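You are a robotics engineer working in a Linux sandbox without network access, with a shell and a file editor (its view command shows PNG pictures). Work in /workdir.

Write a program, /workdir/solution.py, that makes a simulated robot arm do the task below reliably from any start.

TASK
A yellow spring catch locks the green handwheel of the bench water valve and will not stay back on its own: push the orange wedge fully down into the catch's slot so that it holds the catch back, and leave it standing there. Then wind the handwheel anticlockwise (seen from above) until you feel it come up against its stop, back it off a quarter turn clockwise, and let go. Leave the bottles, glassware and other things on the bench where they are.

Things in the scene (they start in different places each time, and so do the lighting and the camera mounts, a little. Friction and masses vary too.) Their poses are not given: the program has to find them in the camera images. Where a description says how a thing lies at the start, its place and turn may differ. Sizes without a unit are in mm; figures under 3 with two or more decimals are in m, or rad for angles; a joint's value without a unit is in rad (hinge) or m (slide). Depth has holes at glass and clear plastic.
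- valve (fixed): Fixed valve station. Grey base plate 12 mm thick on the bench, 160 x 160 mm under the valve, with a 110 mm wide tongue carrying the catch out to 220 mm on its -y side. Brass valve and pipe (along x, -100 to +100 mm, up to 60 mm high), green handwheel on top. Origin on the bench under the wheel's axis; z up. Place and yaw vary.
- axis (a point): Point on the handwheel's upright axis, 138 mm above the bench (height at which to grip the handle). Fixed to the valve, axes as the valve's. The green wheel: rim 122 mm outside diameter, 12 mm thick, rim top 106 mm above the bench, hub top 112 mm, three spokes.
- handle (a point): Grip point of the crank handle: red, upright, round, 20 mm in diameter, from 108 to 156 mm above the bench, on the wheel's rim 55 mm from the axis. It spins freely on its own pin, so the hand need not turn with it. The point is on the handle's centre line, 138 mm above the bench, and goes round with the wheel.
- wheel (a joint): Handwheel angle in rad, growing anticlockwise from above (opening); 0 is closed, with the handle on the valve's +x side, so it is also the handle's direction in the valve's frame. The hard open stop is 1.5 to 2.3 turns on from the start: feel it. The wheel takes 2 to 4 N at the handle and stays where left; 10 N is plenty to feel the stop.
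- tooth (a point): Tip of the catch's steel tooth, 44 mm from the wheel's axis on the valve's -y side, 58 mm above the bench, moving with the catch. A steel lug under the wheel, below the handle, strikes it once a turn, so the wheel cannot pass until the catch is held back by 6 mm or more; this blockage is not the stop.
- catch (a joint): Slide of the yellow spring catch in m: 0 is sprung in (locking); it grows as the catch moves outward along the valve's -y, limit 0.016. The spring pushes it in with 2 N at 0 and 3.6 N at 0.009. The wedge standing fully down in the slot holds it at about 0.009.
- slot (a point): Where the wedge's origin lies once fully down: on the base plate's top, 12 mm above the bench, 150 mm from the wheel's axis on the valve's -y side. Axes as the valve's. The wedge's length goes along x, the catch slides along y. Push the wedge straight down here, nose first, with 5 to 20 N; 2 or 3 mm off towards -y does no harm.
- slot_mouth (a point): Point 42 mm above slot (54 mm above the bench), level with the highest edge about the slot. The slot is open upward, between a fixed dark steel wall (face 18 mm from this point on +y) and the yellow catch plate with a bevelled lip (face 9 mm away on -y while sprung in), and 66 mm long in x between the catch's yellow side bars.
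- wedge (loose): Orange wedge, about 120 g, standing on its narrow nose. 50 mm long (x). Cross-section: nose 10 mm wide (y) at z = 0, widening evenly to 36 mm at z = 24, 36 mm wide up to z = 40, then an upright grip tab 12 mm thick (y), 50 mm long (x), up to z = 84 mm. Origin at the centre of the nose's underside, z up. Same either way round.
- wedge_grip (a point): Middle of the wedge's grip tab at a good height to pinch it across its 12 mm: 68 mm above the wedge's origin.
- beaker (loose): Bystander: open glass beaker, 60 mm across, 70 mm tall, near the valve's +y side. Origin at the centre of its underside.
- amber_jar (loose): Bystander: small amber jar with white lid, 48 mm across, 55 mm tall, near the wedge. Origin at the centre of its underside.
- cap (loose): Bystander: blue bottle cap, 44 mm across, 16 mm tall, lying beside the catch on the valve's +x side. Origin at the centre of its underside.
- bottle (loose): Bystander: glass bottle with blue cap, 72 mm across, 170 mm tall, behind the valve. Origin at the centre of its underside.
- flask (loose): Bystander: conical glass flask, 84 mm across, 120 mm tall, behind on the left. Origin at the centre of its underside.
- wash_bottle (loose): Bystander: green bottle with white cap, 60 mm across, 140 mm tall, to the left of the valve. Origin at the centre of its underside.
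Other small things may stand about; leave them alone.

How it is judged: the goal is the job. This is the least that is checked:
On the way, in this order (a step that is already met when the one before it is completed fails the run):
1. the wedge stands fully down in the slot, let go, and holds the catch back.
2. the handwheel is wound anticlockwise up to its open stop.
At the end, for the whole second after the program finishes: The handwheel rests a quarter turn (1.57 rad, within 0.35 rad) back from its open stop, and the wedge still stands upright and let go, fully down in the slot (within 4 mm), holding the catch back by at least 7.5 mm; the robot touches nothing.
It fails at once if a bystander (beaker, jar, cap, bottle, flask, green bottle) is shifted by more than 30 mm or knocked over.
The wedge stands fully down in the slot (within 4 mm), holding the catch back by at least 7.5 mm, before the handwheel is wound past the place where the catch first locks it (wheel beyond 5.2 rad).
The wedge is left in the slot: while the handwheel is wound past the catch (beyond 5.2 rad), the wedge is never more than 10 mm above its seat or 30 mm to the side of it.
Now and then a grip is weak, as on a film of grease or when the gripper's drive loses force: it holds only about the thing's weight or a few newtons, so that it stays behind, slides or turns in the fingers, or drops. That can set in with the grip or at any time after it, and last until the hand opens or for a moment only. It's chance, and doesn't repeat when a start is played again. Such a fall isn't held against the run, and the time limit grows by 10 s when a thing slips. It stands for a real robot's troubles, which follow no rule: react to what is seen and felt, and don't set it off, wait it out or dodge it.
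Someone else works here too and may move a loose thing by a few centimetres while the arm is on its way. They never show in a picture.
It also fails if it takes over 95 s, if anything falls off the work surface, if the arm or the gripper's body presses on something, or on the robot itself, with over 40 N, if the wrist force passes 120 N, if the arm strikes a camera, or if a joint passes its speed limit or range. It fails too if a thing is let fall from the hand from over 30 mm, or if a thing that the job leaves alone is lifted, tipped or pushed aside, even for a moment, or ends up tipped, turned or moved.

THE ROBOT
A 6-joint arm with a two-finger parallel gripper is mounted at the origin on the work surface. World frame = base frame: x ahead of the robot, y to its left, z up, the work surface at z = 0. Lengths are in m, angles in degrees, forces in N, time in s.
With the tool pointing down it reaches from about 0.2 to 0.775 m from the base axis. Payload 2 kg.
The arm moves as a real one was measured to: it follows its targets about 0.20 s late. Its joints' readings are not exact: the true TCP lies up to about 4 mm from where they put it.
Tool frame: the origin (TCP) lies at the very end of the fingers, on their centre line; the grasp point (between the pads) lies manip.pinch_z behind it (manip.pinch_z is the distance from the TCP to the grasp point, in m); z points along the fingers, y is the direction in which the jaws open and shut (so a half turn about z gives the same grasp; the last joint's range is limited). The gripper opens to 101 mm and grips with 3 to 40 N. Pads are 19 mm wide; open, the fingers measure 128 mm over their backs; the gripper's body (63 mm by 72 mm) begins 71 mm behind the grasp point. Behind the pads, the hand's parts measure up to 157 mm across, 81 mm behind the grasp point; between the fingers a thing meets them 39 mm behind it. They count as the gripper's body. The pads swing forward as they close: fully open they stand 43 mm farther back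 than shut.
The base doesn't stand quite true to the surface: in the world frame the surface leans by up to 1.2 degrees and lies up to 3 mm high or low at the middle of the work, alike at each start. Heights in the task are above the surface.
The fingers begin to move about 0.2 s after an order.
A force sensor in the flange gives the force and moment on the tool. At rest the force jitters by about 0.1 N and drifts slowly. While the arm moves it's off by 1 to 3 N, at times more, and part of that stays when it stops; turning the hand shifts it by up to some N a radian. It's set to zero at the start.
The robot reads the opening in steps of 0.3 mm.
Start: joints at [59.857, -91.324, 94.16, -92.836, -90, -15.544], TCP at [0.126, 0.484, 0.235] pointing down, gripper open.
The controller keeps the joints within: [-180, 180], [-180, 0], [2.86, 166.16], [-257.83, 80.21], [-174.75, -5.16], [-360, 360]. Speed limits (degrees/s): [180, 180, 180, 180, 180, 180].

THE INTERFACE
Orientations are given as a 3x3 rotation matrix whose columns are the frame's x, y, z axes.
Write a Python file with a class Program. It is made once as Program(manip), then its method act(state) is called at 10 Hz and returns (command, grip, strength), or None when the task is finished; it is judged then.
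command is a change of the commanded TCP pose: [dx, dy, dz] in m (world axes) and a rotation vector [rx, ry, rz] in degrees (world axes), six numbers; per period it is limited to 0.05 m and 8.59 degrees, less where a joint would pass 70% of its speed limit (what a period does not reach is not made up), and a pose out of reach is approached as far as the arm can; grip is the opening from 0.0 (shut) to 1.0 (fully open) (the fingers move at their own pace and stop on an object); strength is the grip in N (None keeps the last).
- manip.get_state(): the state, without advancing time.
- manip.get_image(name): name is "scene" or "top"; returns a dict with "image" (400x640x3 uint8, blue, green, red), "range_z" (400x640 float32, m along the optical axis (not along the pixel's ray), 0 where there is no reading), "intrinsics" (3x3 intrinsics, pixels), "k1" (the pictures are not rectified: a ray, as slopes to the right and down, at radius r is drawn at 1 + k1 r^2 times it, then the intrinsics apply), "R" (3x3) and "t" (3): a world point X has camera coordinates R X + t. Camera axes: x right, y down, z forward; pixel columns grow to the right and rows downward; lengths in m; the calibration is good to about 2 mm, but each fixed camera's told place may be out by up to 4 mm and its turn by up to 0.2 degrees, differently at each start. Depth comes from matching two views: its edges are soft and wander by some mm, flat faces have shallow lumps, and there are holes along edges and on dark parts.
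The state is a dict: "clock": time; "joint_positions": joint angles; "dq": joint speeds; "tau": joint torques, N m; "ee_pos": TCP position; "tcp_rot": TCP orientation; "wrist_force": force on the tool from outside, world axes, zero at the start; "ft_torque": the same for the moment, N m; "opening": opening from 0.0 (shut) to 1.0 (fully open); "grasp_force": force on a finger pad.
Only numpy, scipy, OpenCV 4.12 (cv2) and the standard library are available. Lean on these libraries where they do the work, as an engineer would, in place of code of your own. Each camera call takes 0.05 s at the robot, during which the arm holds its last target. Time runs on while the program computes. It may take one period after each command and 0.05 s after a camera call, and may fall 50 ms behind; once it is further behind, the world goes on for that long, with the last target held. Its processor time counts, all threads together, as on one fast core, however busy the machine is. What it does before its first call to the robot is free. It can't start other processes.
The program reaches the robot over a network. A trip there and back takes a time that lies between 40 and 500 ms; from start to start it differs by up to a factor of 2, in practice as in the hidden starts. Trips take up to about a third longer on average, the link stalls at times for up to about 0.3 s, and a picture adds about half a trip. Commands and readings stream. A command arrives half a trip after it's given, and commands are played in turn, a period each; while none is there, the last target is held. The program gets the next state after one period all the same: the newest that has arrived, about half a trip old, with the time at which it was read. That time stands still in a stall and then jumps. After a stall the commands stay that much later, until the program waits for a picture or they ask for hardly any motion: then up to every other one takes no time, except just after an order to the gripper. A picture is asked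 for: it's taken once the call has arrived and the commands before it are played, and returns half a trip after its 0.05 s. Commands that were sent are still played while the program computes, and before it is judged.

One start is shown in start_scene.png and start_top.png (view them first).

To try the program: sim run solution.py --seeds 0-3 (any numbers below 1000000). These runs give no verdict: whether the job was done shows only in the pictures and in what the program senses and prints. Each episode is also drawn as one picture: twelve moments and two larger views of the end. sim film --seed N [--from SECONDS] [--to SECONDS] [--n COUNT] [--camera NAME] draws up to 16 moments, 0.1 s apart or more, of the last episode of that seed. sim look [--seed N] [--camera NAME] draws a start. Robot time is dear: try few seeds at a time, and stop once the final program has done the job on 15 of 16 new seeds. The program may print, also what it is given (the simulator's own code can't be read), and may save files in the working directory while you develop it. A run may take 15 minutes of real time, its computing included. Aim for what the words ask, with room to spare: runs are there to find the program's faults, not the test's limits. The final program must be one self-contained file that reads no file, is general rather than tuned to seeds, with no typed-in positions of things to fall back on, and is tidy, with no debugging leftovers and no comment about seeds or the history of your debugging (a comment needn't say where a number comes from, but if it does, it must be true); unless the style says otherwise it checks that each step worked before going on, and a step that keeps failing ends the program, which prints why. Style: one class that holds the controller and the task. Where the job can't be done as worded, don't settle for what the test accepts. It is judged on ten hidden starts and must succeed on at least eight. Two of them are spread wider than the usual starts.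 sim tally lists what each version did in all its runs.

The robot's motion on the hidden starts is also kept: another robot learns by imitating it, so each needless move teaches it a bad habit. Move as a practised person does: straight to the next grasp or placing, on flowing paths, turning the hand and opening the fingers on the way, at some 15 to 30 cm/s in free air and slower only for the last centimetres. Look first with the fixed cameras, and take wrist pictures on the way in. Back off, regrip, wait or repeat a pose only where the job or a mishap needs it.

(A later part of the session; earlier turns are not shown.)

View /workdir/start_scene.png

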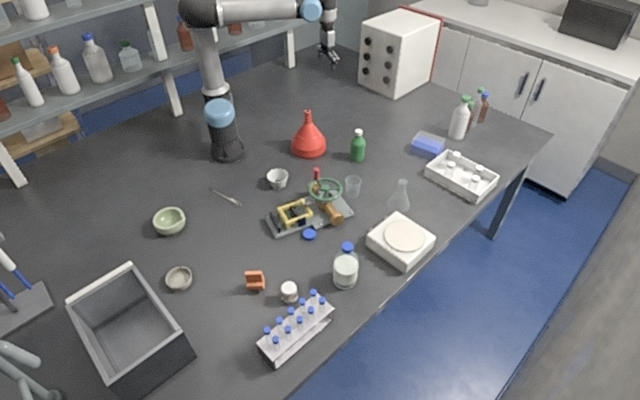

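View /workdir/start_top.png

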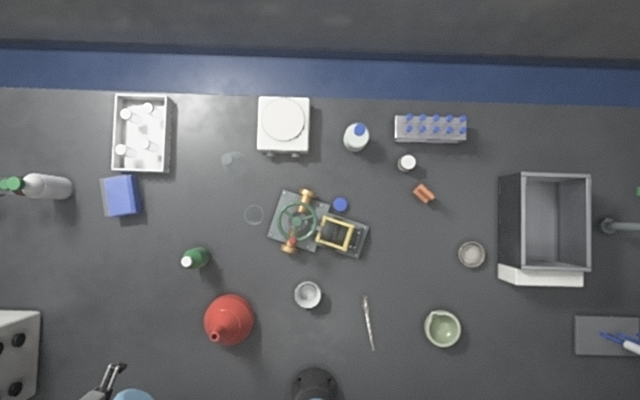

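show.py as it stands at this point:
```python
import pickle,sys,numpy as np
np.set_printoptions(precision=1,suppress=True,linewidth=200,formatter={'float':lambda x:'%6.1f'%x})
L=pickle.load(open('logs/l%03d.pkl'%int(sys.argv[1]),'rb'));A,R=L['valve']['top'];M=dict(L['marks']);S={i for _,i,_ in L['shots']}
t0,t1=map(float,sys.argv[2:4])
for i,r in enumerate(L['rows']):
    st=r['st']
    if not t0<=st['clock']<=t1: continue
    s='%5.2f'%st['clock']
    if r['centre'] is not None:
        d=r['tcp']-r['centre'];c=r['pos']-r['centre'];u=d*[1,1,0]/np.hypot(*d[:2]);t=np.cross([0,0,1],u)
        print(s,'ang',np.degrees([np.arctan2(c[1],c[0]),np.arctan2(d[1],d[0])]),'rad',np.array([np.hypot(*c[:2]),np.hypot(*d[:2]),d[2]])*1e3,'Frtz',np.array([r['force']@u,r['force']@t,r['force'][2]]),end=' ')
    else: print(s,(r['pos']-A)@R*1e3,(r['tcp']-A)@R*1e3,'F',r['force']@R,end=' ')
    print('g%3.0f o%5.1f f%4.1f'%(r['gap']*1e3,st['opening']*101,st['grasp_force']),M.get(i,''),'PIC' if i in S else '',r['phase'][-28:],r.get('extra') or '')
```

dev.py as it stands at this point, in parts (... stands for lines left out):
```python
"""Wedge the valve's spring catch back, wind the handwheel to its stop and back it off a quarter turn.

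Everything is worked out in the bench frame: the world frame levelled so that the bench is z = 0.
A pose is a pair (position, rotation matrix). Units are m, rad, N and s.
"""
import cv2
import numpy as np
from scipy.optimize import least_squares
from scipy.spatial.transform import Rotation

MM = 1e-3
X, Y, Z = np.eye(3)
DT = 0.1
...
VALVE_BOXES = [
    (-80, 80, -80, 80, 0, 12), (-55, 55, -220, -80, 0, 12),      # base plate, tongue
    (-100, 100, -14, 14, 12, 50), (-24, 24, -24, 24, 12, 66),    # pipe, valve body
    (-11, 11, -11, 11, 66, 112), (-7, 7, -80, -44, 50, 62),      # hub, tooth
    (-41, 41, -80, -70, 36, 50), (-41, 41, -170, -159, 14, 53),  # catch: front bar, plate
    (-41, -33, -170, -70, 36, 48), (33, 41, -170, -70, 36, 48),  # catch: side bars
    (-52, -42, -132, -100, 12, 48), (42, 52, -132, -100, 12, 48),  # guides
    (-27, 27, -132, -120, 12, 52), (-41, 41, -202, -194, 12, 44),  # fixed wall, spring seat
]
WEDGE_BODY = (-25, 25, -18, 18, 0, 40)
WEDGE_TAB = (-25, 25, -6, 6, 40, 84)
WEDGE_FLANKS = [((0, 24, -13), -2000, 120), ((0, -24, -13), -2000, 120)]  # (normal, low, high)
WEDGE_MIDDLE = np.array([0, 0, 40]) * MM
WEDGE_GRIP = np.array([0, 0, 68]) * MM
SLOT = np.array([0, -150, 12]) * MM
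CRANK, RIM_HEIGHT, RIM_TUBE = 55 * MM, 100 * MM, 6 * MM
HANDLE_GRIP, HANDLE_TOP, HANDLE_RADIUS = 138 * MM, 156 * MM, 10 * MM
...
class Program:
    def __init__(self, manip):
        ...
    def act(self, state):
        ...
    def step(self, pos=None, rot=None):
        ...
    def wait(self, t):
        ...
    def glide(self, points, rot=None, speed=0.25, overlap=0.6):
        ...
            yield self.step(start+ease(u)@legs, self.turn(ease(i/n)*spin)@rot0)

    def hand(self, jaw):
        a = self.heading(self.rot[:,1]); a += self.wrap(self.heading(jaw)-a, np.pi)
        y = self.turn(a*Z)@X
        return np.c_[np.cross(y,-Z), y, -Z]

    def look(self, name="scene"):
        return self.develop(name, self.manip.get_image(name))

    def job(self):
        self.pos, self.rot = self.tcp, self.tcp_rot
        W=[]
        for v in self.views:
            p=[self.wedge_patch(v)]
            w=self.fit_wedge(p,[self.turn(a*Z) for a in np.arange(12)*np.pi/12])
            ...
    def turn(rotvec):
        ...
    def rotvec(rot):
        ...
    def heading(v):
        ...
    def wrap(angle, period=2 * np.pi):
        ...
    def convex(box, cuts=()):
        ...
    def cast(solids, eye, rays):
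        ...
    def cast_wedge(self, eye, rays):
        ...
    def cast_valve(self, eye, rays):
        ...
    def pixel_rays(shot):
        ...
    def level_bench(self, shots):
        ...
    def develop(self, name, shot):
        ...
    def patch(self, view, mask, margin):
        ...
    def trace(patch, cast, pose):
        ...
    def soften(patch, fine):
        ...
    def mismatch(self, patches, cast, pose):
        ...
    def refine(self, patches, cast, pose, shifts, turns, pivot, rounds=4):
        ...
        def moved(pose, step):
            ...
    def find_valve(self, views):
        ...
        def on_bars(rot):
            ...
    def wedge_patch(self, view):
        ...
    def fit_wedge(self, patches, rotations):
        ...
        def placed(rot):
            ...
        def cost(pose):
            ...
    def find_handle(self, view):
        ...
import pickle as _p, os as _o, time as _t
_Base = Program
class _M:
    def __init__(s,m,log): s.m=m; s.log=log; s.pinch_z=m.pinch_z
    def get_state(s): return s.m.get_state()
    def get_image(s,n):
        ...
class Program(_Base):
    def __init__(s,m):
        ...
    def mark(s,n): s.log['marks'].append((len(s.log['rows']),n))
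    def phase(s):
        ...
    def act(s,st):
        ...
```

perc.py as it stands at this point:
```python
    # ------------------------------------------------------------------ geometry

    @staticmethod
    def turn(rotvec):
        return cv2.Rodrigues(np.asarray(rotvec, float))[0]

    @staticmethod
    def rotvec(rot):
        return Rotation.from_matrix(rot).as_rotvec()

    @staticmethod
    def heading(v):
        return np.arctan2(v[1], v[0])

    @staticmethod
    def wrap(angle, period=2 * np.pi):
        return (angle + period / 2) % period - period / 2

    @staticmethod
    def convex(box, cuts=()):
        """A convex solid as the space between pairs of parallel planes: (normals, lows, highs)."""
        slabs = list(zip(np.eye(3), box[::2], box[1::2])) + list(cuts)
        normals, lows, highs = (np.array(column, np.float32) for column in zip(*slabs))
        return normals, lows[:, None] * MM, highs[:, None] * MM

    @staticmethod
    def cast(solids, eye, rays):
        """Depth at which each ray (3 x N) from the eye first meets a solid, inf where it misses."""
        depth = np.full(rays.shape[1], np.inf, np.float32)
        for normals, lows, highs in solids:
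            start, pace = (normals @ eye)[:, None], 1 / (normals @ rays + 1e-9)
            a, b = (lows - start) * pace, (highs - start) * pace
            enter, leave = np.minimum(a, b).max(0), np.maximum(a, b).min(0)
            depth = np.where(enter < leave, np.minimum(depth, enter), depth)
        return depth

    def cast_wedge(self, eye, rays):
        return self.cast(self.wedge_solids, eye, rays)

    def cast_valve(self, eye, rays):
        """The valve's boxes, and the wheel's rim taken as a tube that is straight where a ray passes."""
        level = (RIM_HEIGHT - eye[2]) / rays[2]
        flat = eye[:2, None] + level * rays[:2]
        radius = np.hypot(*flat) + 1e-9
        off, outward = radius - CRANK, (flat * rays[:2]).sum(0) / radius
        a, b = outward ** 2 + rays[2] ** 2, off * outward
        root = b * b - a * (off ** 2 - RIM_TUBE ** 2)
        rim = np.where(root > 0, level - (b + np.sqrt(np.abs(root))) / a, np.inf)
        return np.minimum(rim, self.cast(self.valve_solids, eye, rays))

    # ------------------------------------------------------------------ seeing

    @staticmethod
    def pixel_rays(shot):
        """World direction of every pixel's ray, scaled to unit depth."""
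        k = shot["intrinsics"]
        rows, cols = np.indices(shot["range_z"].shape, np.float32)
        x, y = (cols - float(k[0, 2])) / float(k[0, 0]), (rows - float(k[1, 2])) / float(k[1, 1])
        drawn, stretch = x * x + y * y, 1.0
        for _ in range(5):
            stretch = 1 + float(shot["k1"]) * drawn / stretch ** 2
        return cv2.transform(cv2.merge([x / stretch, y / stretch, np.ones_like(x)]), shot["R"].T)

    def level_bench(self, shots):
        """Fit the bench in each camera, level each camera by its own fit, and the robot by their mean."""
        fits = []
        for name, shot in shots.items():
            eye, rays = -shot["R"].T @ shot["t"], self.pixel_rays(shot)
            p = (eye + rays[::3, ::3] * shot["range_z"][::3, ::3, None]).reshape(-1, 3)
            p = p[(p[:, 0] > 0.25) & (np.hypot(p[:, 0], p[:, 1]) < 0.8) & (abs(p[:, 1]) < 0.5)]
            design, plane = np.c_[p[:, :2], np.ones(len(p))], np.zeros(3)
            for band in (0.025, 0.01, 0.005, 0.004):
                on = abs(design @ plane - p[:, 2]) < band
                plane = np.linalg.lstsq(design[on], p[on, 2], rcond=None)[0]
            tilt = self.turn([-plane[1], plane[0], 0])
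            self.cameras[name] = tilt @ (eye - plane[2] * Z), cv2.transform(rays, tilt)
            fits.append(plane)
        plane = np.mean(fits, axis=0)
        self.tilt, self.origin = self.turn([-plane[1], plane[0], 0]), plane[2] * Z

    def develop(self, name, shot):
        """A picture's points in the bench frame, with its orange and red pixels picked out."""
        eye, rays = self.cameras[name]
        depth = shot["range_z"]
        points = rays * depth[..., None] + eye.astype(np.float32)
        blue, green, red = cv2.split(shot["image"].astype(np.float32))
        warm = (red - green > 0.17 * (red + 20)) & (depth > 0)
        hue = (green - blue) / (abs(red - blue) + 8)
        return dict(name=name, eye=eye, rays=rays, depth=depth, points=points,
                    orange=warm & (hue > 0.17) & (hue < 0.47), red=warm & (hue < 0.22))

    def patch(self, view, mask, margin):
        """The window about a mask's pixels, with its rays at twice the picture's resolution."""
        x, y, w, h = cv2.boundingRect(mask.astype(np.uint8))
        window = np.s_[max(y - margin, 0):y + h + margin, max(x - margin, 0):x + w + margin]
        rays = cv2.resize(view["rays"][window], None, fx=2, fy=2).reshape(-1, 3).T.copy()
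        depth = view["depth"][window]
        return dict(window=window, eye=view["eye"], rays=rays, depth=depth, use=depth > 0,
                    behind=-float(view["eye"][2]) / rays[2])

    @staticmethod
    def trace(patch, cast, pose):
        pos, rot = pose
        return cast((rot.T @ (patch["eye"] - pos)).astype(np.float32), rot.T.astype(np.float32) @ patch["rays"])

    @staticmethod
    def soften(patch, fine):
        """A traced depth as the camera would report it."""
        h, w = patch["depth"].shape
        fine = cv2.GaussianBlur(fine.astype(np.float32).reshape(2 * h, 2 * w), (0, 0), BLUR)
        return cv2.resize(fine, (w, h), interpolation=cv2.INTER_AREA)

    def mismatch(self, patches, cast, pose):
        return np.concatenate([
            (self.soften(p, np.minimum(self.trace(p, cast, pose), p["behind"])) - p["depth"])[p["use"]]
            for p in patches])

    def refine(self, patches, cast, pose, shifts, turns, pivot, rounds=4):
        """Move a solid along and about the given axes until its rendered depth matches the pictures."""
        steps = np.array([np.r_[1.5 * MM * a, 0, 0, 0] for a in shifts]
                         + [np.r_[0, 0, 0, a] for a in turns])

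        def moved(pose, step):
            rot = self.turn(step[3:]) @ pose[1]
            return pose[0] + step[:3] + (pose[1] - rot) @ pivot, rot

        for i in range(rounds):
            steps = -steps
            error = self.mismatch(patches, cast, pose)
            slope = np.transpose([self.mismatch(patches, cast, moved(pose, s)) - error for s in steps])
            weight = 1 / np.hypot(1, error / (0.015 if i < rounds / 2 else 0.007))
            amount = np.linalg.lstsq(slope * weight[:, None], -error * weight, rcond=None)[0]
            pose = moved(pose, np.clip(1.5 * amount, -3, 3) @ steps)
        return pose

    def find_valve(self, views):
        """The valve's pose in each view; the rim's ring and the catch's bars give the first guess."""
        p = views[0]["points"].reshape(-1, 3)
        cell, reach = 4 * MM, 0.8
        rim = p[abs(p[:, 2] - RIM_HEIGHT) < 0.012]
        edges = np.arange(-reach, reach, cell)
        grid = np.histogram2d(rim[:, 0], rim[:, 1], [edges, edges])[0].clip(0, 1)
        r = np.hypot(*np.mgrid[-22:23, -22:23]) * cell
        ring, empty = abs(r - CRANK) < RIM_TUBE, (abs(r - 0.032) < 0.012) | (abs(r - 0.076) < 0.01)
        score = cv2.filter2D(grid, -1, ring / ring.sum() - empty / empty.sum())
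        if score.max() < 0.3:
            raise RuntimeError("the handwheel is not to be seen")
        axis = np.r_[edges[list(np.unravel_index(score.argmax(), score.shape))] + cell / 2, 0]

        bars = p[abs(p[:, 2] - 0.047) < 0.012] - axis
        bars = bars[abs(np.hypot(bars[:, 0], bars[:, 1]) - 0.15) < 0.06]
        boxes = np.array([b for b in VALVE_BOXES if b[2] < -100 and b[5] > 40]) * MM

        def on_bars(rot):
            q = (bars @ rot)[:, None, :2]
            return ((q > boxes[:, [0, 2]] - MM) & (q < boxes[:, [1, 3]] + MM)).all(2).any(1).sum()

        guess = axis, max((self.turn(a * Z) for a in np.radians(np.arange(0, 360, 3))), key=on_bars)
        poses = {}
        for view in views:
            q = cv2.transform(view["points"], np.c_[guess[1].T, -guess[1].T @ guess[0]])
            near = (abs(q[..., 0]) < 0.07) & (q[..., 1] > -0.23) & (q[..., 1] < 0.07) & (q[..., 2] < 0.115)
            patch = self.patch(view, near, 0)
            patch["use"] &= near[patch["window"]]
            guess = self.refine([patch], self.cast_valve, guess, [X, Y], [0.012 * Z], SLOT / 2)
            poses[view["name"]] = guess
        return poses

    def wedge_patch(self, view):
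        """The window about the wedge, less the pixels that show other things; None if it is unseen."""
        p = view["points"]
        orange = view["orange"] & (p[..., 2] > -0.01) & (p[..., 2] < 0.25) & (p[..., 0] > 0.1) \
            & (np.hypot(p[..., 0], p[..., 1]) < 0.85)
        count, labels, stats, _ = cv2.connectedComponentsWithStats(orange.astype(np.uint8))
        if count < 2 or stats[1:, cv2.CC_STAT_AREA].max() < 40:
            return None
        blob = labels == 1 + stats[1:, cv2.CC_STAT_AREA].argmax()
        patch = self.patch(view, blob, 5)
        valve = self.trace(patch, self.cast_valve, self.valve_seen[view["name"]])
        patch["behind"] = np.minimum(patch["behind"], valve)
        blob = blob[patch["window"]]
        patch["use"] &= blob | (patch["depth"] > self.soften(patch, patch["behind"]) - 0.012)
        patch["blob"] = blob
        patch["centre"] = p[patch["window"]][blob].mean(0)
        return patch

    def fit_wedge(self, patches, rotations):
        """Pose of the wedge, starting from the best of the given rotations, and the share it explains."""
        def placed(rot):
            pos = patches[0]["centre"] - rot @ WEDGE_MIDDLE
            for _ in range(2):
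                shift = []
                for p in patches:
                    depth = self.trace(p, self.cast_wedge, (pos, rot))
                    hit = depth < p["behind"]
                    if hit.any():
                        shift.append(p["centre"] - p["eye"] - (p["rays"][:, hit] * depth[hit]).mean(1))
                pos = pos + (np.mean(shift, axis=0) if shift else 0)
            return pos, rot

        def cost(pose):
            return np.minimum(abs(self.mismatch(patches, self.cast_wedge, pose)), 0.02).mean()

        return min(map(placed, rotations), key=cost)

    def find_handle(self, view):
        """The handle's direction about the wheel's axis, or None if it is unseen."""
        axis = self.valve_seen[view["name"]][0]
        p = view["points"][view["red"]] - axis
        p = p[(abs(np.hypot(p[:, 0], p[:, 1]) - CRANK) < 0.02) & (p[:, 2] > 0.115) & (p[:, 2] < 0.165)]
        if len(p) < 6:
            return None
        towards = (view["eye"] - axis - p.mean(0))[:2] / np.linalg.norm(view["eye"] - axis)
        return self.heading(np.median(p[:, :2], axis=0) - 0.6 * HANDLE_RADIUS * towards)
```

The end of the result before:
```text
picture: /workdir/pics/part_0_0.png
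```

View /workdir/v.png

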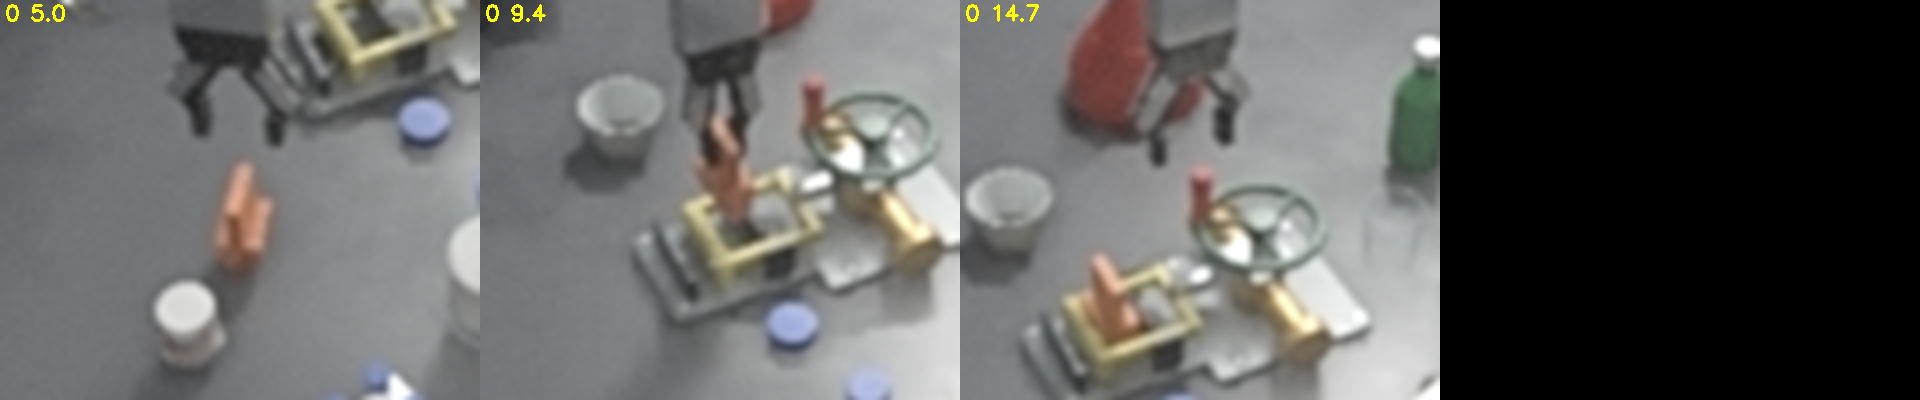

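```bash
cd /workdir; cat > fitc.py <<'E'
import pickle,sys,numpy as np
from scipy.optimize import least_squares
np.set_printoptions(precision=2,suppress=True,linewidth=200)
L=pickle.load(open('logs/l000.pkl','rb'));A,R=L['valve']['top'];r=L['rows']
f0=np.mean([x['force'] for x in r if 15.6<x['st']['clock']<16.1],0)
w=[x for x in r if 16.8<x['st']['clock']<25.3]
P=np.array([(x['tcp']-A)@R*1e3 for x in w]);F=np.array([(x['force']-f0)@R for x in w])
for sl in(slice(0,25),slice(25,50),slice(50,90),slice(0,90)):
    f=lambda p:np.hypot(*(P[sl,:2]+F[sl,:2]*p[2:4]-p[:2]).T)-55
    s=least_squares(f,[0,0,.2,.2]);print(s.x,s.fun.std())
print((L['valve']['scene'][0]-A)@R*1e3)
h=P[:,:2]-s.x[:2];u=h/np.linalg.norm(h,axis=1)[:,None]
print((F[:,0]*-u[:,1]+F[:,1]*u[:,0]))
print((F[:,0]*u[:,0]+F[:,1]*u[:,1]))
E
python3 fitc.py
```

```text
[ 0.76 -6.42  0.05  0.05] 0.040885599182526426
[ 1.13 -6.67  0.04  0.05] 0.0667169295884879
[ 1.03 -6.51  0.06  0.06] 0.056649563420666044
[ 0.95 -6.57  0.05  0.06] 0.08756914315024827
[-6.93 -5.04  0.  ]
[-0.76 -0.69 -2.8  -3.72 -2.81 -2.93 -3.18 -3.43 -3.45 -3.83 -2.88 -3.13 -3.03 -3.83 -4.96 -3.5  -2.85 -2.4  -2.86 -3.19 -2.8  -2.88 -3.71 -3.24 -2.01 -3.09 -2.07 -2.77 -2.08 -1.94 -2.13 -2.08 -1.98
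 -2.44 -2.34 -2.28 -2.88 -2.41 -2.58 -2.23 -2.32 -2.08 -3.   -3.59 -2.54 -2.66 -3.85 -3.7  -3.64 -3.62 -2.2  -3.22 -3.47 -3.34 -3.29 -3.29 -1.93 -3.8  -4.4  -3.41 -1.98 -2.28 -3.02 -2.21 -2.22 -2.12
 -1.94 -2.03 -2.38 -2.17  1.83  2.82  2.91  2.44  2.44  1.59  1.73  1.68  2.31  0.95  2.95  2.47  1.96  1.87  2.23]
[  7.73   8.     8.79  10.96  12.42  12.82  13.37  11.46  10.88  10.9   10.1   10.76  12.22  13.89  15.97  19.03  19.31  22.26  22.33  23.97  26.04  28.04  27.42  25.74  23.43  20.53  18.64  15.99
  14.52  12.18  11.12  11.17  11.54  11.19  12.8   12.97  14.01  14.49  14.19  15.17  13.58  12.63  10.86   8.6    6.46   5.97   4.94   4.52   3.58   3.66   6.33   7.61   9.46  11.82  11.69  11.69
  16.49  18.4   20.36  24.07  25.02  22.12  19.27  16.12  14.78  14.52  13.95  13.97  14.14  14.17  14.59  13.8   10.05   9.98   9.98   1.96   0.68  -0.81  -3.8   -5.47  -6.98  -9.9  -11.11 -13.52
 -14.25]
```

```bash
cd /workdir; cat > solution.py <<'E'
"""Wedge the valve's spring catch back, wind the handwheel to its stop and back it off a quarter turn.

Things are found by rendering their shapes and matching them to the depth pictures. All work is done
in the bench frame: the world frame levelled so that the bench is z = 0. A pose is a pair
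(position, rotation matrix). Units are m, rad, N and s.
"""
from collections import deque

import cv2
import numpy as np
from scipy.spatial.transform import Rotation

MM = 1e-3
X, Y, Z = np.eye(3)
DT = 0.1

# Shapes in their own frames. Boxes are (x0, x1, y0, y1, z0, z1) in mm.
VALVE_BOXES = [
    (-80, 80, -80, 80, 0, 12), (-55, 55, -220, -80, 0, 12),        # base plate, tongue
    (-100, 100, -14, 14, 12, 50), (-24, 24, -24, 24, 12, 66),      # pipe, valve body
    (-11, 11, -11, 11, 66, 112), (-7, 7, -80, -44, 50, 62),        # hub, tooth
    (-41, 41, -80, -70, 36, 50), (-41, 41, -170, -159, 14, 53),    # catch: front bar, plate
    (-41, -33, -170, -70, 36, 48), (33, 41, -170, -70, 36, 48),    # catch: side bars
    (-52, -42, -132, -100, 12, 48), (42, 52, -132, -100, 12, 48),  # guides
    (-27, 27, -132, -120, 12, 52), (-41, 41, -202, -194, 12, 44),  # fixed wall, spring seat
]
WEDGE_BODY = (-25, 25, -18, 18, 0, 40)
WEDGE_TAB = (-25, 25, -6, 6, 40, 84)
WEDGE_FLANKS = [((0, 24, -13), -2000, 120), ((0, -24, -13), -2000, 120)]  # (normal, low, high)
WEDGE_MIDDLE = np.array([0, 0, 40]) * MM
WEDGE_GRIP = np.array([0, 0, 68]) * MM
TAB_THICKNESS, WEDGE_LENGTH = 12 * MM, 50 * MM
SLOT = np.array([0, -150, 12]) * MM
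CRANK, RIM_HEIGHT, RIM_TUBE = 55 * MM, 100 * MM, 6 * MM
HANDLE_GRIP, HANDLE_TOP, HANDLE_WIDTH = 138 * MM, 156 * MM, 20 * MM
STOP_EARLIEST, STOP_LATEST = 1.5 * 2 * np.pi, 2.3 * 2 * np.pi

# The hand.
FULL_OPENING = 101 * MM
FINGER_ROOM = 32 * MM     # the jaws come and go this much wider than what they grip
GRIP_FORCE = 40.0
GIVE = 0.055 * MM         # deflection per newton that the joint readings do not show

# Motion.
TRAVEL_SPEED, NEAR_SPEED, ACCELERATION, TURN_SPEED = 0.3, 0.14, 0.9, 1.3
WIND_SPEED, FEEL_SPEED, WIND_ACCELERATION = 2.3, 0.35, 3.0
HOVER = 0.055             # above a grip, where the finger tips clear the tab or the handle
CARRY_HEIGHT = 0.08       # of the wedge's nose above the bench
WALL_GAP = 2.5 * MM       # the wedge goes down this far from the fixed wall
SEAT_FORCE, STOP_FORCE = 7.0, 9.0
TRIES = 5


class Program:
    """The task is a generator that yields one command per period."""

    def __init__(self, manip):
        self.manip = manip
        self.valve_solids = [self.convex(box) for box in VALVE_BOXES]
        self.wedge_solids = [self.convex(WEDGE_BODY, WEDGE_FLANKS), self.convex(WEDGE_TAB)]
        self.gap = FULL_OPENING
        self.readings = deque(maxlen=5)
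        self.zero = np.zeros(3)
        self.clock = -1.0
        self.cameras = {}
        self.first_shots = {name: manip.get_image(name) for name in ("top", "scene")}
        self.level_bench(self.first_shots)
        self.task = self.job()

    def act(self, state):
        self.fresh, self.clock = state["clock"] > self.clock + DT / 4, state["clock"]
        self.tcp = self.tilt @ (state["ee_pos"] - self.origin)
        self.tcp_rot = self.tilt @ state["tcp_rot"]
        self.readings.append(self.tilt @ state["wrist_force"])
        self.force = self.readings[-1] - self.zero
        self.opening, self.squeeze = state["opening"] * FULL_OPENING, state["grasp_force"]
        try:
            return next(self.task, None)
        except RuntimeError as trouble:
            print("Giving up:", trouble)
            return None

    # ------------------------------------------------------------------ the task

    def job(self):
        self.pos, self.rot = self.tcp, self.tcp_rot
        wedge = self.survey()
        self.stop = None
        for _ in range(TRIES):
            yield from self.seat_wedge(wedge)
            if (yield from self.work_wheel()):
                print("Done: the wedge holds the catch and the wheel is a quarter turn off its stop.")
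                return
            wedge = yield from self.search_wedge()
        raise RuntimeError("the wedge does not hold the catch back")

    def survey(self):
        """Find valve, handle and wedge with both cameras; their mean is the robot's best guess."""
        views = [self.develop(name, shot) for name, shot in self.first_shots.items()]
        self.valve_seen = self.find_valve(views)
        self.axis = np.mean([pos for pos, _ in self.valve_seen.values()], axis=0)
        self.valve_rot = self.mean_turn([rot for _, rot in self.valve_seen.values()])
        angles = [a for a in map(self.find_handle, views) if a is not None]
        if not angles:
            raise RuntimeError("the handle is not to be seen")
        self.angle = self.start_angle = np.angle(np.exp(1j * np.array(angles)).sum())
        wedges = [w for w in (self.find_wedge(view, self.stances(lying=False)) for view in views) if w]
        if not wedges:
            raise RuntimeError("the wedge is not to be seen")
        points = views[0]["points"][::2, ::2].reshape(-1, 3)
        other = np.linalg.norm((points - wedges[0][0])[:, :2], axis=1) > 0.04
        self.clutter = points[other & (points[:, 2] > 0.012) & (points[:, 2] < 0.22)]
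        return np.mean([pos for pos, _ in wedges], axis=0) * [1, 1, 0], wedges[0][1]

    def seat_wedge(self, wedge):
        """Pick the wedge up, push it home and let go, starting afresh after any mishap."""
        for _ in range(TRIES):
            if wedge[1][2, 2] < np.cos(np.radians(50)):
                yield from self.stand_wedge(wedge)
            else:
                wedge = yield from self.reach_wedge(wedge)
                if wedge and (yield from self.take_wedge(wedge)):
                    seat = yield from self.carry_wedge(wedge)
                    if seat is not None and (yield from self.push_wedge(seat)):
                        yield from self.release(TAB_THICKNESS)
                        return
            wedge = yield from self.search_wedge()
        raise RuntimeError("the wedge could not be seated in the slot")

    def reach_wedge(self, wedge):
        """Go over the wedge and look whether it is still there; returns where it stands."""
        self.gap = TAB_THICKNESS + FINGER_ROOM
        for _ in range(TRIES):
            pos, rot = self.tab_grip(wedge)
            yield from self.travel(pos + HOVER * Z, rot)
            seen = self.find_wedge(self.look(), [wedge[1], *self.stances(lying=False)])
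            if not seen or seen[1][2, 2] < np.cos(np.radians(50)):
                return None
            moved = np.linalg.norm((self.tab_grip(seen)[0] - pos)[:2])
            turned = self.wrap(self.heading(seen[1][:, 1]) - self.heading(wedge[1][:, 1]), np.pi)
            if moved < 6 * MM and abs(turned) < np.radians(15):
                return wedge
            print("The wedge has moved.")
            wedge = seen
        return None

    def take_wedge(self, wedge):
        self.tare()
        if not (yield from self.glide([self.tab_grip(wedge)[0]], speed=NEAR_SPEED, until=self.bumped)):
            print("The fingers met something on the way down to the wedge.")
            return False
        return (yield from self.grip(TAB_THICKNESS))

    def carry_wedge(self, wedge):
        """Bring the wedge over the slot and see how it hangs; returns the TCP position that seats it."""
        reach = self.pos[2] - wedge[0][2]
        over = (self.axis + self.valve_rot @ (SLOT - WALL_GAP * Y)) * [1, 1, 0] + (CARRY_HEIGHT + reach) * Z
        rise = np.r_[self.pos[:2], over[2]]

        def dropped():
            return self.opening < TAB_THICKNESS / 2

        if (yield from self.glide([rise, over], self.hand_down(self.valve_rot[:, 1]), until=dropped)):
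            yield from self.settle(4 * MM)
        view = self.look()
        tcp = self.tilt @ (self.manip.get_state()["ee_pos"] - self.origin)
        across = self.valve_rot[:, 1]
        tilts = [self.turn(a * across) @ self.valve_rot for a in np.radians([0, -20, 20, -45, 45])]
        held = None if dropped() else self.find_wedge(view, tilts, [across])
        if not held or np.linalg.norm(held[0] + held[1] @ WEDGE_GRIP - tcp) > 0.045:
            print("The wedge has slipped out of the fingers.")
            return None

        # The jaws centre the tab, so any offset seen across them is the cameras' error.
        offset = held[0] + held[1] @ WEDGE_MIDDLE - tcp
        self.axis = self.axis - across * (offset @ across)
        offset -= across * (offset @ across)
        lean = self.rotvec(self.valve_rot @ held[1].T)
        righting = self.turn(lean if np.linalg.norm(lean) > np.radians(8) else 0 * lean)
        offset = righting @ offset - WEDGE_MIDDLE
        if abs(offset[2] + reach) < 4 * MM:
            offset[2] = -reach
        seat = self.axis + self.valve_rot @ (SLOT - WALL_GAP * Y) - offset
        if np.linalg.norm((seat - self.pos)[:2]) > 0.01 or righting.trace() < 2.99:
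            yield from self.glide([seat + (CARRY_HEIGHT - SLOT[2]) * Z], righting @ self.rot, NEAR_SPEED)
        return seat

    def push_wedge(self, seat):
        """Lower the wedge, yielding sideways to the wall, until the base plate bears the push."""
        self.tare()
        across, speed, pressed = self.valve_rot[:, 1], 0.0, 0
        for _ in range(90):
            up, side = self.force[2], self.force @ across
            if self.opening < TAB_THICKNESS / 2 or self.tcp[2] < seat[2] - 0.016:
                break
            pressed = pressed + 1 if up > SEAT_FORCE else 0
            if pressed and self.tcp[2] < seat[2] + 3 * MM and side > -0.4 * up:
                self.pos_at_seat = self.pos
                yield self.step(np.r_[self.pos[:2], self.tcp[2]])
                return True
            if pressed > 12:
                break
            if self.fresh:
                seat = seat + across * np.clip(side - np.clip(side, -2, 7), -8, 8) * 0.05 * MM
                left = self.pos[2] - seat[2]
                speed = min(speed + 0.03, 0.08, max(3.5 * (left - 1.5 * MM), 0.004))
                ease = np.clip((12 - up) / 8, -0.5, 1)
                sideways = (seat - self.pos) * [0.6, 0.6, 0]
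                yield self.step(self.pos + sideways - Z * DT * ease * (speed if ease > 0 else 0.004))
            else:
                yield self.step()
        print("The wedge did not go home.")
        return False

    def search_wedge(self):
        """After a mishap: let go, draw the hand clear and find the wedge however it lies."""
        yield from self.release(self.opening if self.squeeze > 1 else TAB_THICKNESS)
        clear = np.r_[self.pos[:2], max(self.pos[2], HANDLE_TOP + 0.02)]
        yield from self.glide([clear])
        for name in ("scene", "top"):
            wedge = self.find_wedge(self.look(name), self.stances(lying=True), np.eye(3))
            if wedge:
                return wedge
        raise RuntimeError("the wedge is not to be seen")

    def stand_wedge(self, wedge):
        raise RuntimeError("the wedge lies")
        yield

    def wedge_seated(self):
        """Whether the wedge is seen upright and fully down; a doubtful picture gets a second one."""
        slot = self.axis + self.valve_rot @ SLOT
        for _ in range(2):
            wedge = self.find_wedge(self.look(), [self.valve_rot], self.valve_rot.T[:2])
            if wedge:
                off = self.valve_rot.T @ (wedge[0] + wedge[1] @ WEDGE_MIDDLE - WEDGE_MIDDLE - slot)
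                print('seated',off*1e3,np.degrees(self.valve_rot.T@wedge[1][:,2])) #DBG
                if abs(off[0]) < 0.012 and abs(off[1]) < 0.007 and off[2] < 0.004 \
                        and wedge[1][2, 2] > np.cos(np.radians(9)):
                    return True
        print("The wedge is not fully down in the slot.")
        return False

    def work_wheel(self):
        """Wind to the stop and back off, regripping if need be; False if the wedge needs seating again."""
        for _ in range(TRIES):
            if (yield from self.take_handle()):
                if not self.wedge_seated():
                    return False
                if self.stop is None and (yield from self.wind_to_stop()) \
                        and self.angle < self.start_angle + STOP_EARLIEST - 0.4:
                    print("The wheel is blocked short of its stop.")
                    self.stop = None
                    yield from self.wind_to(self.angle - 0.3)
                    return False
                if self.stop is not None:
                    yield from self.wind_to(self.stop - np.pi / 2)
            yield from self.release(HANDLE_WIDTH)
            yield from self.glide([np.r_[self.pos[:2], HANDLE_GRIP - self.manip.pinch_z + HOVER]])
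            yield from self.settle(0.012)
            for name in ("scene", "top"):
                seen = self.find_handle(self.look(name))
                if seen is not None:
                    self.angle += self.wrap(seen - self.angle)
                    break
            print('final',None if self.stop is None else self.stop-self.angle, seen) #DBG
            if self.stop is not None and abs(self.stop - np.pi / 2 - self.angle) < 0.2:
                return self.wedge_seated()
            print("The handle has slipped; taking it again.")
        raise RuntimeError("the handle keeps slipping out of the fingers")

    def take_handle(self):
        self.gap = HANDLE_WIDTH + FINGER_ROOM
        self.centre = self.axis + (HANDLE_GRIP - self.manip.pinch_z) * Z
        self.doubt = np.diag([4 * MM, 4 * MM, 1 * MM]) ** 2
        at = self.centre + CRANK * self.spoke(self.angle)
        rise = np.r_[self.pos[:2], at[2] + HOVER]
        yield from self.glide([rise, at + HOVER * Z, at], self.hand_down(self.rot[:, 1]))
        if not (yield from self.grip(HANDLE_WIDTH)):
            return False
        self.feel_wheel()
        self.lead = self.angle
        return True

    def feel_wheel(self):
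        """Track the wheel's angle and centre (a Kalman filter); returns the force against winding."""
        handle = self.tcp + GIVE * self.force
        outward = self.spoke(self.heading(handle - self.centre))
        if self.fresh:
            rows = np.array([outward, Z])
            error = rows @ (handle - self.centre) - [CRANK, 0]
            self.doubt = self.doubt + np.eye(3) * (0.1 * MM) ** 2
            gain = self.doubt @ rows.T @ np.linalg.inv(rows @ self.doubt @ rows.T + np.eye(2) * (0.4 * MM) ** 2)
            self.centre = self.centre + gain @ error
            self.doubt = self.doubt - gain @ rows @ self.doubt
        self.angle += self.wrap(self.heading(handle - self.centre) - self.angle)
        return self.force @ np.cross(outward, Z)

    def crank(self, speed):
        """Advance round the wheel, aiming a little wide because the lagging arm cuts the curve."""
        self.lead += speed * DT
        return self.step(self.centre + CRANK * (1 + 0.003 * speed ** 2) * self.spoke(self.lead))

    def holds_handle(self):
        return abs(self.opening - HANDLE_WIDTH + MM) < 4 * MM

    def wind_to_stop(self):
        """Wind briskly while the stop cannot yet come, then feel for it. False if the handle is lost."""
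        brisk_end, speed = self.start_angle + STOP_EARLIEST - 0.2, 0.0
        while self.holds_handle():
            against = self.feel_wheel()
            if self.angle > self.start_angle + STOP_LATEST + 1:
                raise RuntimeError("the wheel has no stop where one should be")
            if against > (STOP_FORCE if speed <= FEEL_SPEED else 2 * STOP_FORCE):
                # Lean on it lightly while the commands under way run out: a stop does not yield.
                met = self.angle
                self.lead, speed = met + 0.02, 0.0
                for _ in range(4):
                    yield self.crank(0)
                    against = max(against, self.feel_wheel())
                if against > 1.4 * STOP_FORCE and self.angle < met + 0.25:
                    self.stop = met
                    print('stop',(met-self.start_angle)/2/np.pi,against,self.valve_rot.T@(self.centre-self.axis)*1e3) #DBG
                    return True
            braking = np.sqrt(2 * WIND_ACCELERATION * max(brisk_end - self.lead - speed * DT, 0))
            speed = min(speed + WIND_ACCELERATION * DT, WIND_SPEED, max(braking, FEEL_SPEED))
            yield self.crank(speed if self.fresh or speed > FEEL_SPEED else 0)
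        return False

    def wind_to(self, goal):
        turn = goal - self.lead
        count = int(np.ceil(np.sqrt(6 * abs(turn) / (1.5 * WIND_ACCELERATION)) / DT))
        for share in np.diff(self.ease(np.linspace(0, 1, count + 1))):
            if not self.holds_handle():
                return
            self.feel_wheel()
            yield self.crank(turn * share / DT)
        yield self.crank(0)
        self.angle = goal

    # ------------------------------------------------------------------ moving

    def step(self, pos=None, rot=None):
        """The command that takes the target to the given pose."""
        pos, rot = self.pos if pos is None else pos, self.rot if rot is None else rot
        shift, spin = self.tilt.T @ (pos - self.pos), self.tilt.T @ self.rotvec(rot @ self.rot.T)
        self.pos, self.rot = pos, rot
        return np.r_[shift, np.degrees(spin)], self.gap / FULL_OPENING, GRIP_FORCE

    def glide(self, points, rot=None, speed=TRAVEL_SPEED, overlap=0.45, until=None):
        """Flow through the points, each leg starting before the last has ended. False if cut short."""
        start, start_rot = self.pos, self.rot
        legs = np.diff([start, *points], axis=0)
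        lengths = np.linalg.norm(legs, axis=1) + 1e-9
        spans = np.maximum(1.5 * lengths / speed, np.sqrt(6 * lengths / ACCELERATION))
        spin = np.zeros(3) if rot is None else self.rotvec(rot @ start_rot.T)
        main = np.argmax(np.linalg.norm(legs[:, :2], axis=1))
        spans[main] = max(spans[main], 1.5 * np.linalg.norm(spin) / TURN_SPEED)
        begins = np.r_[0, np.cumsum(spans[:-1] - overlap * np.minimum(spans[:-1], spans[1:]))]
        total = (begins + spans).max()
        for time in np.linspace(0, total, int(np.ceil(total / DT)) + 1)[1:]:
            if until and until():
                return False
            done = self.ease(np.clip((time - begins) / spans, 0, 1))
            yield self.step(start + done @ legs, self.turn(done[main] * spin) @ start_rot)
        return True

    def travel(self, goal, rot):
        """Go to a pose in an arc that clears whatever stands along the way."""
        way = (goal - self.pos)[:2]
        near = self.clutter[:, :2] - self.pos[:2]
        share = np.clip(near @ way / (way @ way + 1e-9), 0, 1)
        beside = np.linalg.norm(near - share[:, None] * way, axis=1) < 0.06
        height = max(self.pos[2], goal[2], self.clutter[beside, 2].max(initial=0) + 0.025)
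        yield from self.glide([np.r_[self.pos[:2], height], np.r_[goal[:2], height], goal], rot, overlap=0.8)

    def settle(self, within):
        for _ in range(15):
            if np.linalg.norm(self.tcp - self.pos) < within:
                return
            yield self.step()

    def tare(self):
        self.zero = np.median(self.readings, axis=0)
        self.force = self.readings[-1] - self.zero

    def bumped(self):
        return self.force[2] > 8

    def grip(self, width):
        """Close the jaws; True if they hold something of about this width firmly."""
        self.gap, before = 0.0, np.inf
        for _ in range(25):
            yield self.step()
            if self.opening > width + 8 * MM and self.squeeze < 1:
                self.tare()
            elif self.fresh and abs(self.opening - before) < 0.5 * MM:
                if abs(self.opening - width) < 4 * MM and self.squeeze > GRIP_FORCE / 2:
                    return True
                if self.opening < width / 2:
                    break
            before = self.opening
        print("The grip did not take.")
        return False

    def release(self, width):
        gap = min(width + FINGER_ROOM, FULL_OPENING)
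        if self.gap < width:
            self.gap = gap
            for _ in range(2):
                yield self.step()

    def hand_down(self, jaws):
        """The hand pointing down with its jaws along a direction, by the shorter turn."""
        now = self.heading(self.rot[:, 1])
        across = self.spoke(now + self.wrap(self.heading(jaws) - now, np.pi))
        return np.c_[np.cross(Z, across), across, -Z]

    def tab_grip(self, wedge):
        pos, rot = wedge
        return pos + rot @ WEDGE_GRIP - self.manip.pinch_z * Z, self.hand_down(rot[:, 1])

E
python3 - <<'E'
p=open('/workdir/perc.py').read()
p=p.replace('''    @staticmethod
    def wrap(''','''    @staticmethod
    def spoke(angle):
        return np.array([np.cos(angle), np.sin(angle), 0])

    @staticmethod
    def ease(u):
        return u * u * (3 - 2 * u)

    @staticmethod
    def mean_turn(rots):
        return Rotation.from_matrix(rots).mean().as_matrix()

    @staticmethod
    def wrap(''')
p=p.replace('BLUR','1.6').replace('0.6 * HANDLE_RADIUS','0.3 * HANDLE_WIDTH')
p=p.replace('''    def develop(''','''    def look(self, name="scene"):
        return self.develop(name, self.manip.get_image(name))

    def develop(''')
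a=p.index('    def wedge_patch');b=p.index('    def find_handle')
p=p[:a]+'''    def stances(self, lying):
        """Rotations in which the wedge can rest: on its nose and, if asked, on its side or end."""
        yaws = [self.turn(a * Z) for a in np.radians(np.arange(0, 360, 20))]
        fallen = [yaw @ self.turn(np.pi / 2 * axis) for axis in (X, Y) for yaw in yaws]
        return yaws[:9] + (fallen if lying else [])

    def find_wedge(self, view, guesses, turns=(Z,)):
        """The wedge's pose, refined about the given axes from the best guessed rotation; None if unseen."""
        p, (axis, valve_rot) = view["points"], self.valve_seen[view["name"]]
        orange = view["orange"] & (abs(p[..., 2] - 0.11) < 0.12) & (p[..., 0] > 0.1) \\
            & (np.hypot(p[..., 0], p[..., 1]) < 0.85)
        count, labels, stats, _ = cv2.connectedComponentsWithStats(orange.astype(np.uint8))
        if count < 2 or stats[1:, cv2.CC_STAT_AREA].max() < 40:
            return None
        blob = labels == 1 + stats[1:, cv2.CC_STAT_AREA].argmax()
        centre, patch = p[blob].mean(0), self.patch(view, blob, 5)
        patch["behind"] = np.minimum(patch["behind"], self.trace(patch, self.cast_valve, (axis, valve_rot)))
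        patch["use"] &= blob[patch["window"]] | (patch["depth"] > self.soften(patch, patch["behind"]) - 0.012)

        def placed(rot):
            pos = centre - rot @ WEDGE_MIDDLE
            depth = self.trace(patch, self.cast_wedge, (pos, rot))
            hit = depth < patch["behind"]
            if hit.any():
                pos = pos + centre - patch["eye"] - (patch["rays"][:, hit] * depth[hit]).mean(1)
            return pos, rot

        def cost(pose):
            return np.minimum(abs(self.mismatch(patch, self.cast_wedge, pose)), 0.02).mean()

        pos, rot = self.refine(patch, self.cast_wedge, min(map(placed, guesses), key=cost),
                               [X, Y, Z], 0.05 * np.array(turns), WEDGE_MIDDLE, rounds=6)
        return pos + self.axis - axis, rot

'''+p[b:]
a=p.index('    def mismatch');b=p.index('    def refine')
p=p[:a]+'''    def mismatch(self, patch, cast, pose):
        rendered = self.soften(patch, np.minimum(self.trace(patch, cast, pose), patch["behind"]))
        return (rendered - patch["depth"])[patch["use"]]

'''+p[b:]
p=p.replace('patches','patch').replace('[patch]','patch').replace('matches the pictures','matches the picture')
open('/workdir/solution.py','a').write(p)
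E
cat > go.sh <<'E'
cd /workdir; cat solution.py harness.py $2 > dev.py; sim run dev.py --seeds $1 | grep -v drawn
E
bash go.sh 0-1; python3 show.py 1 5 60
```

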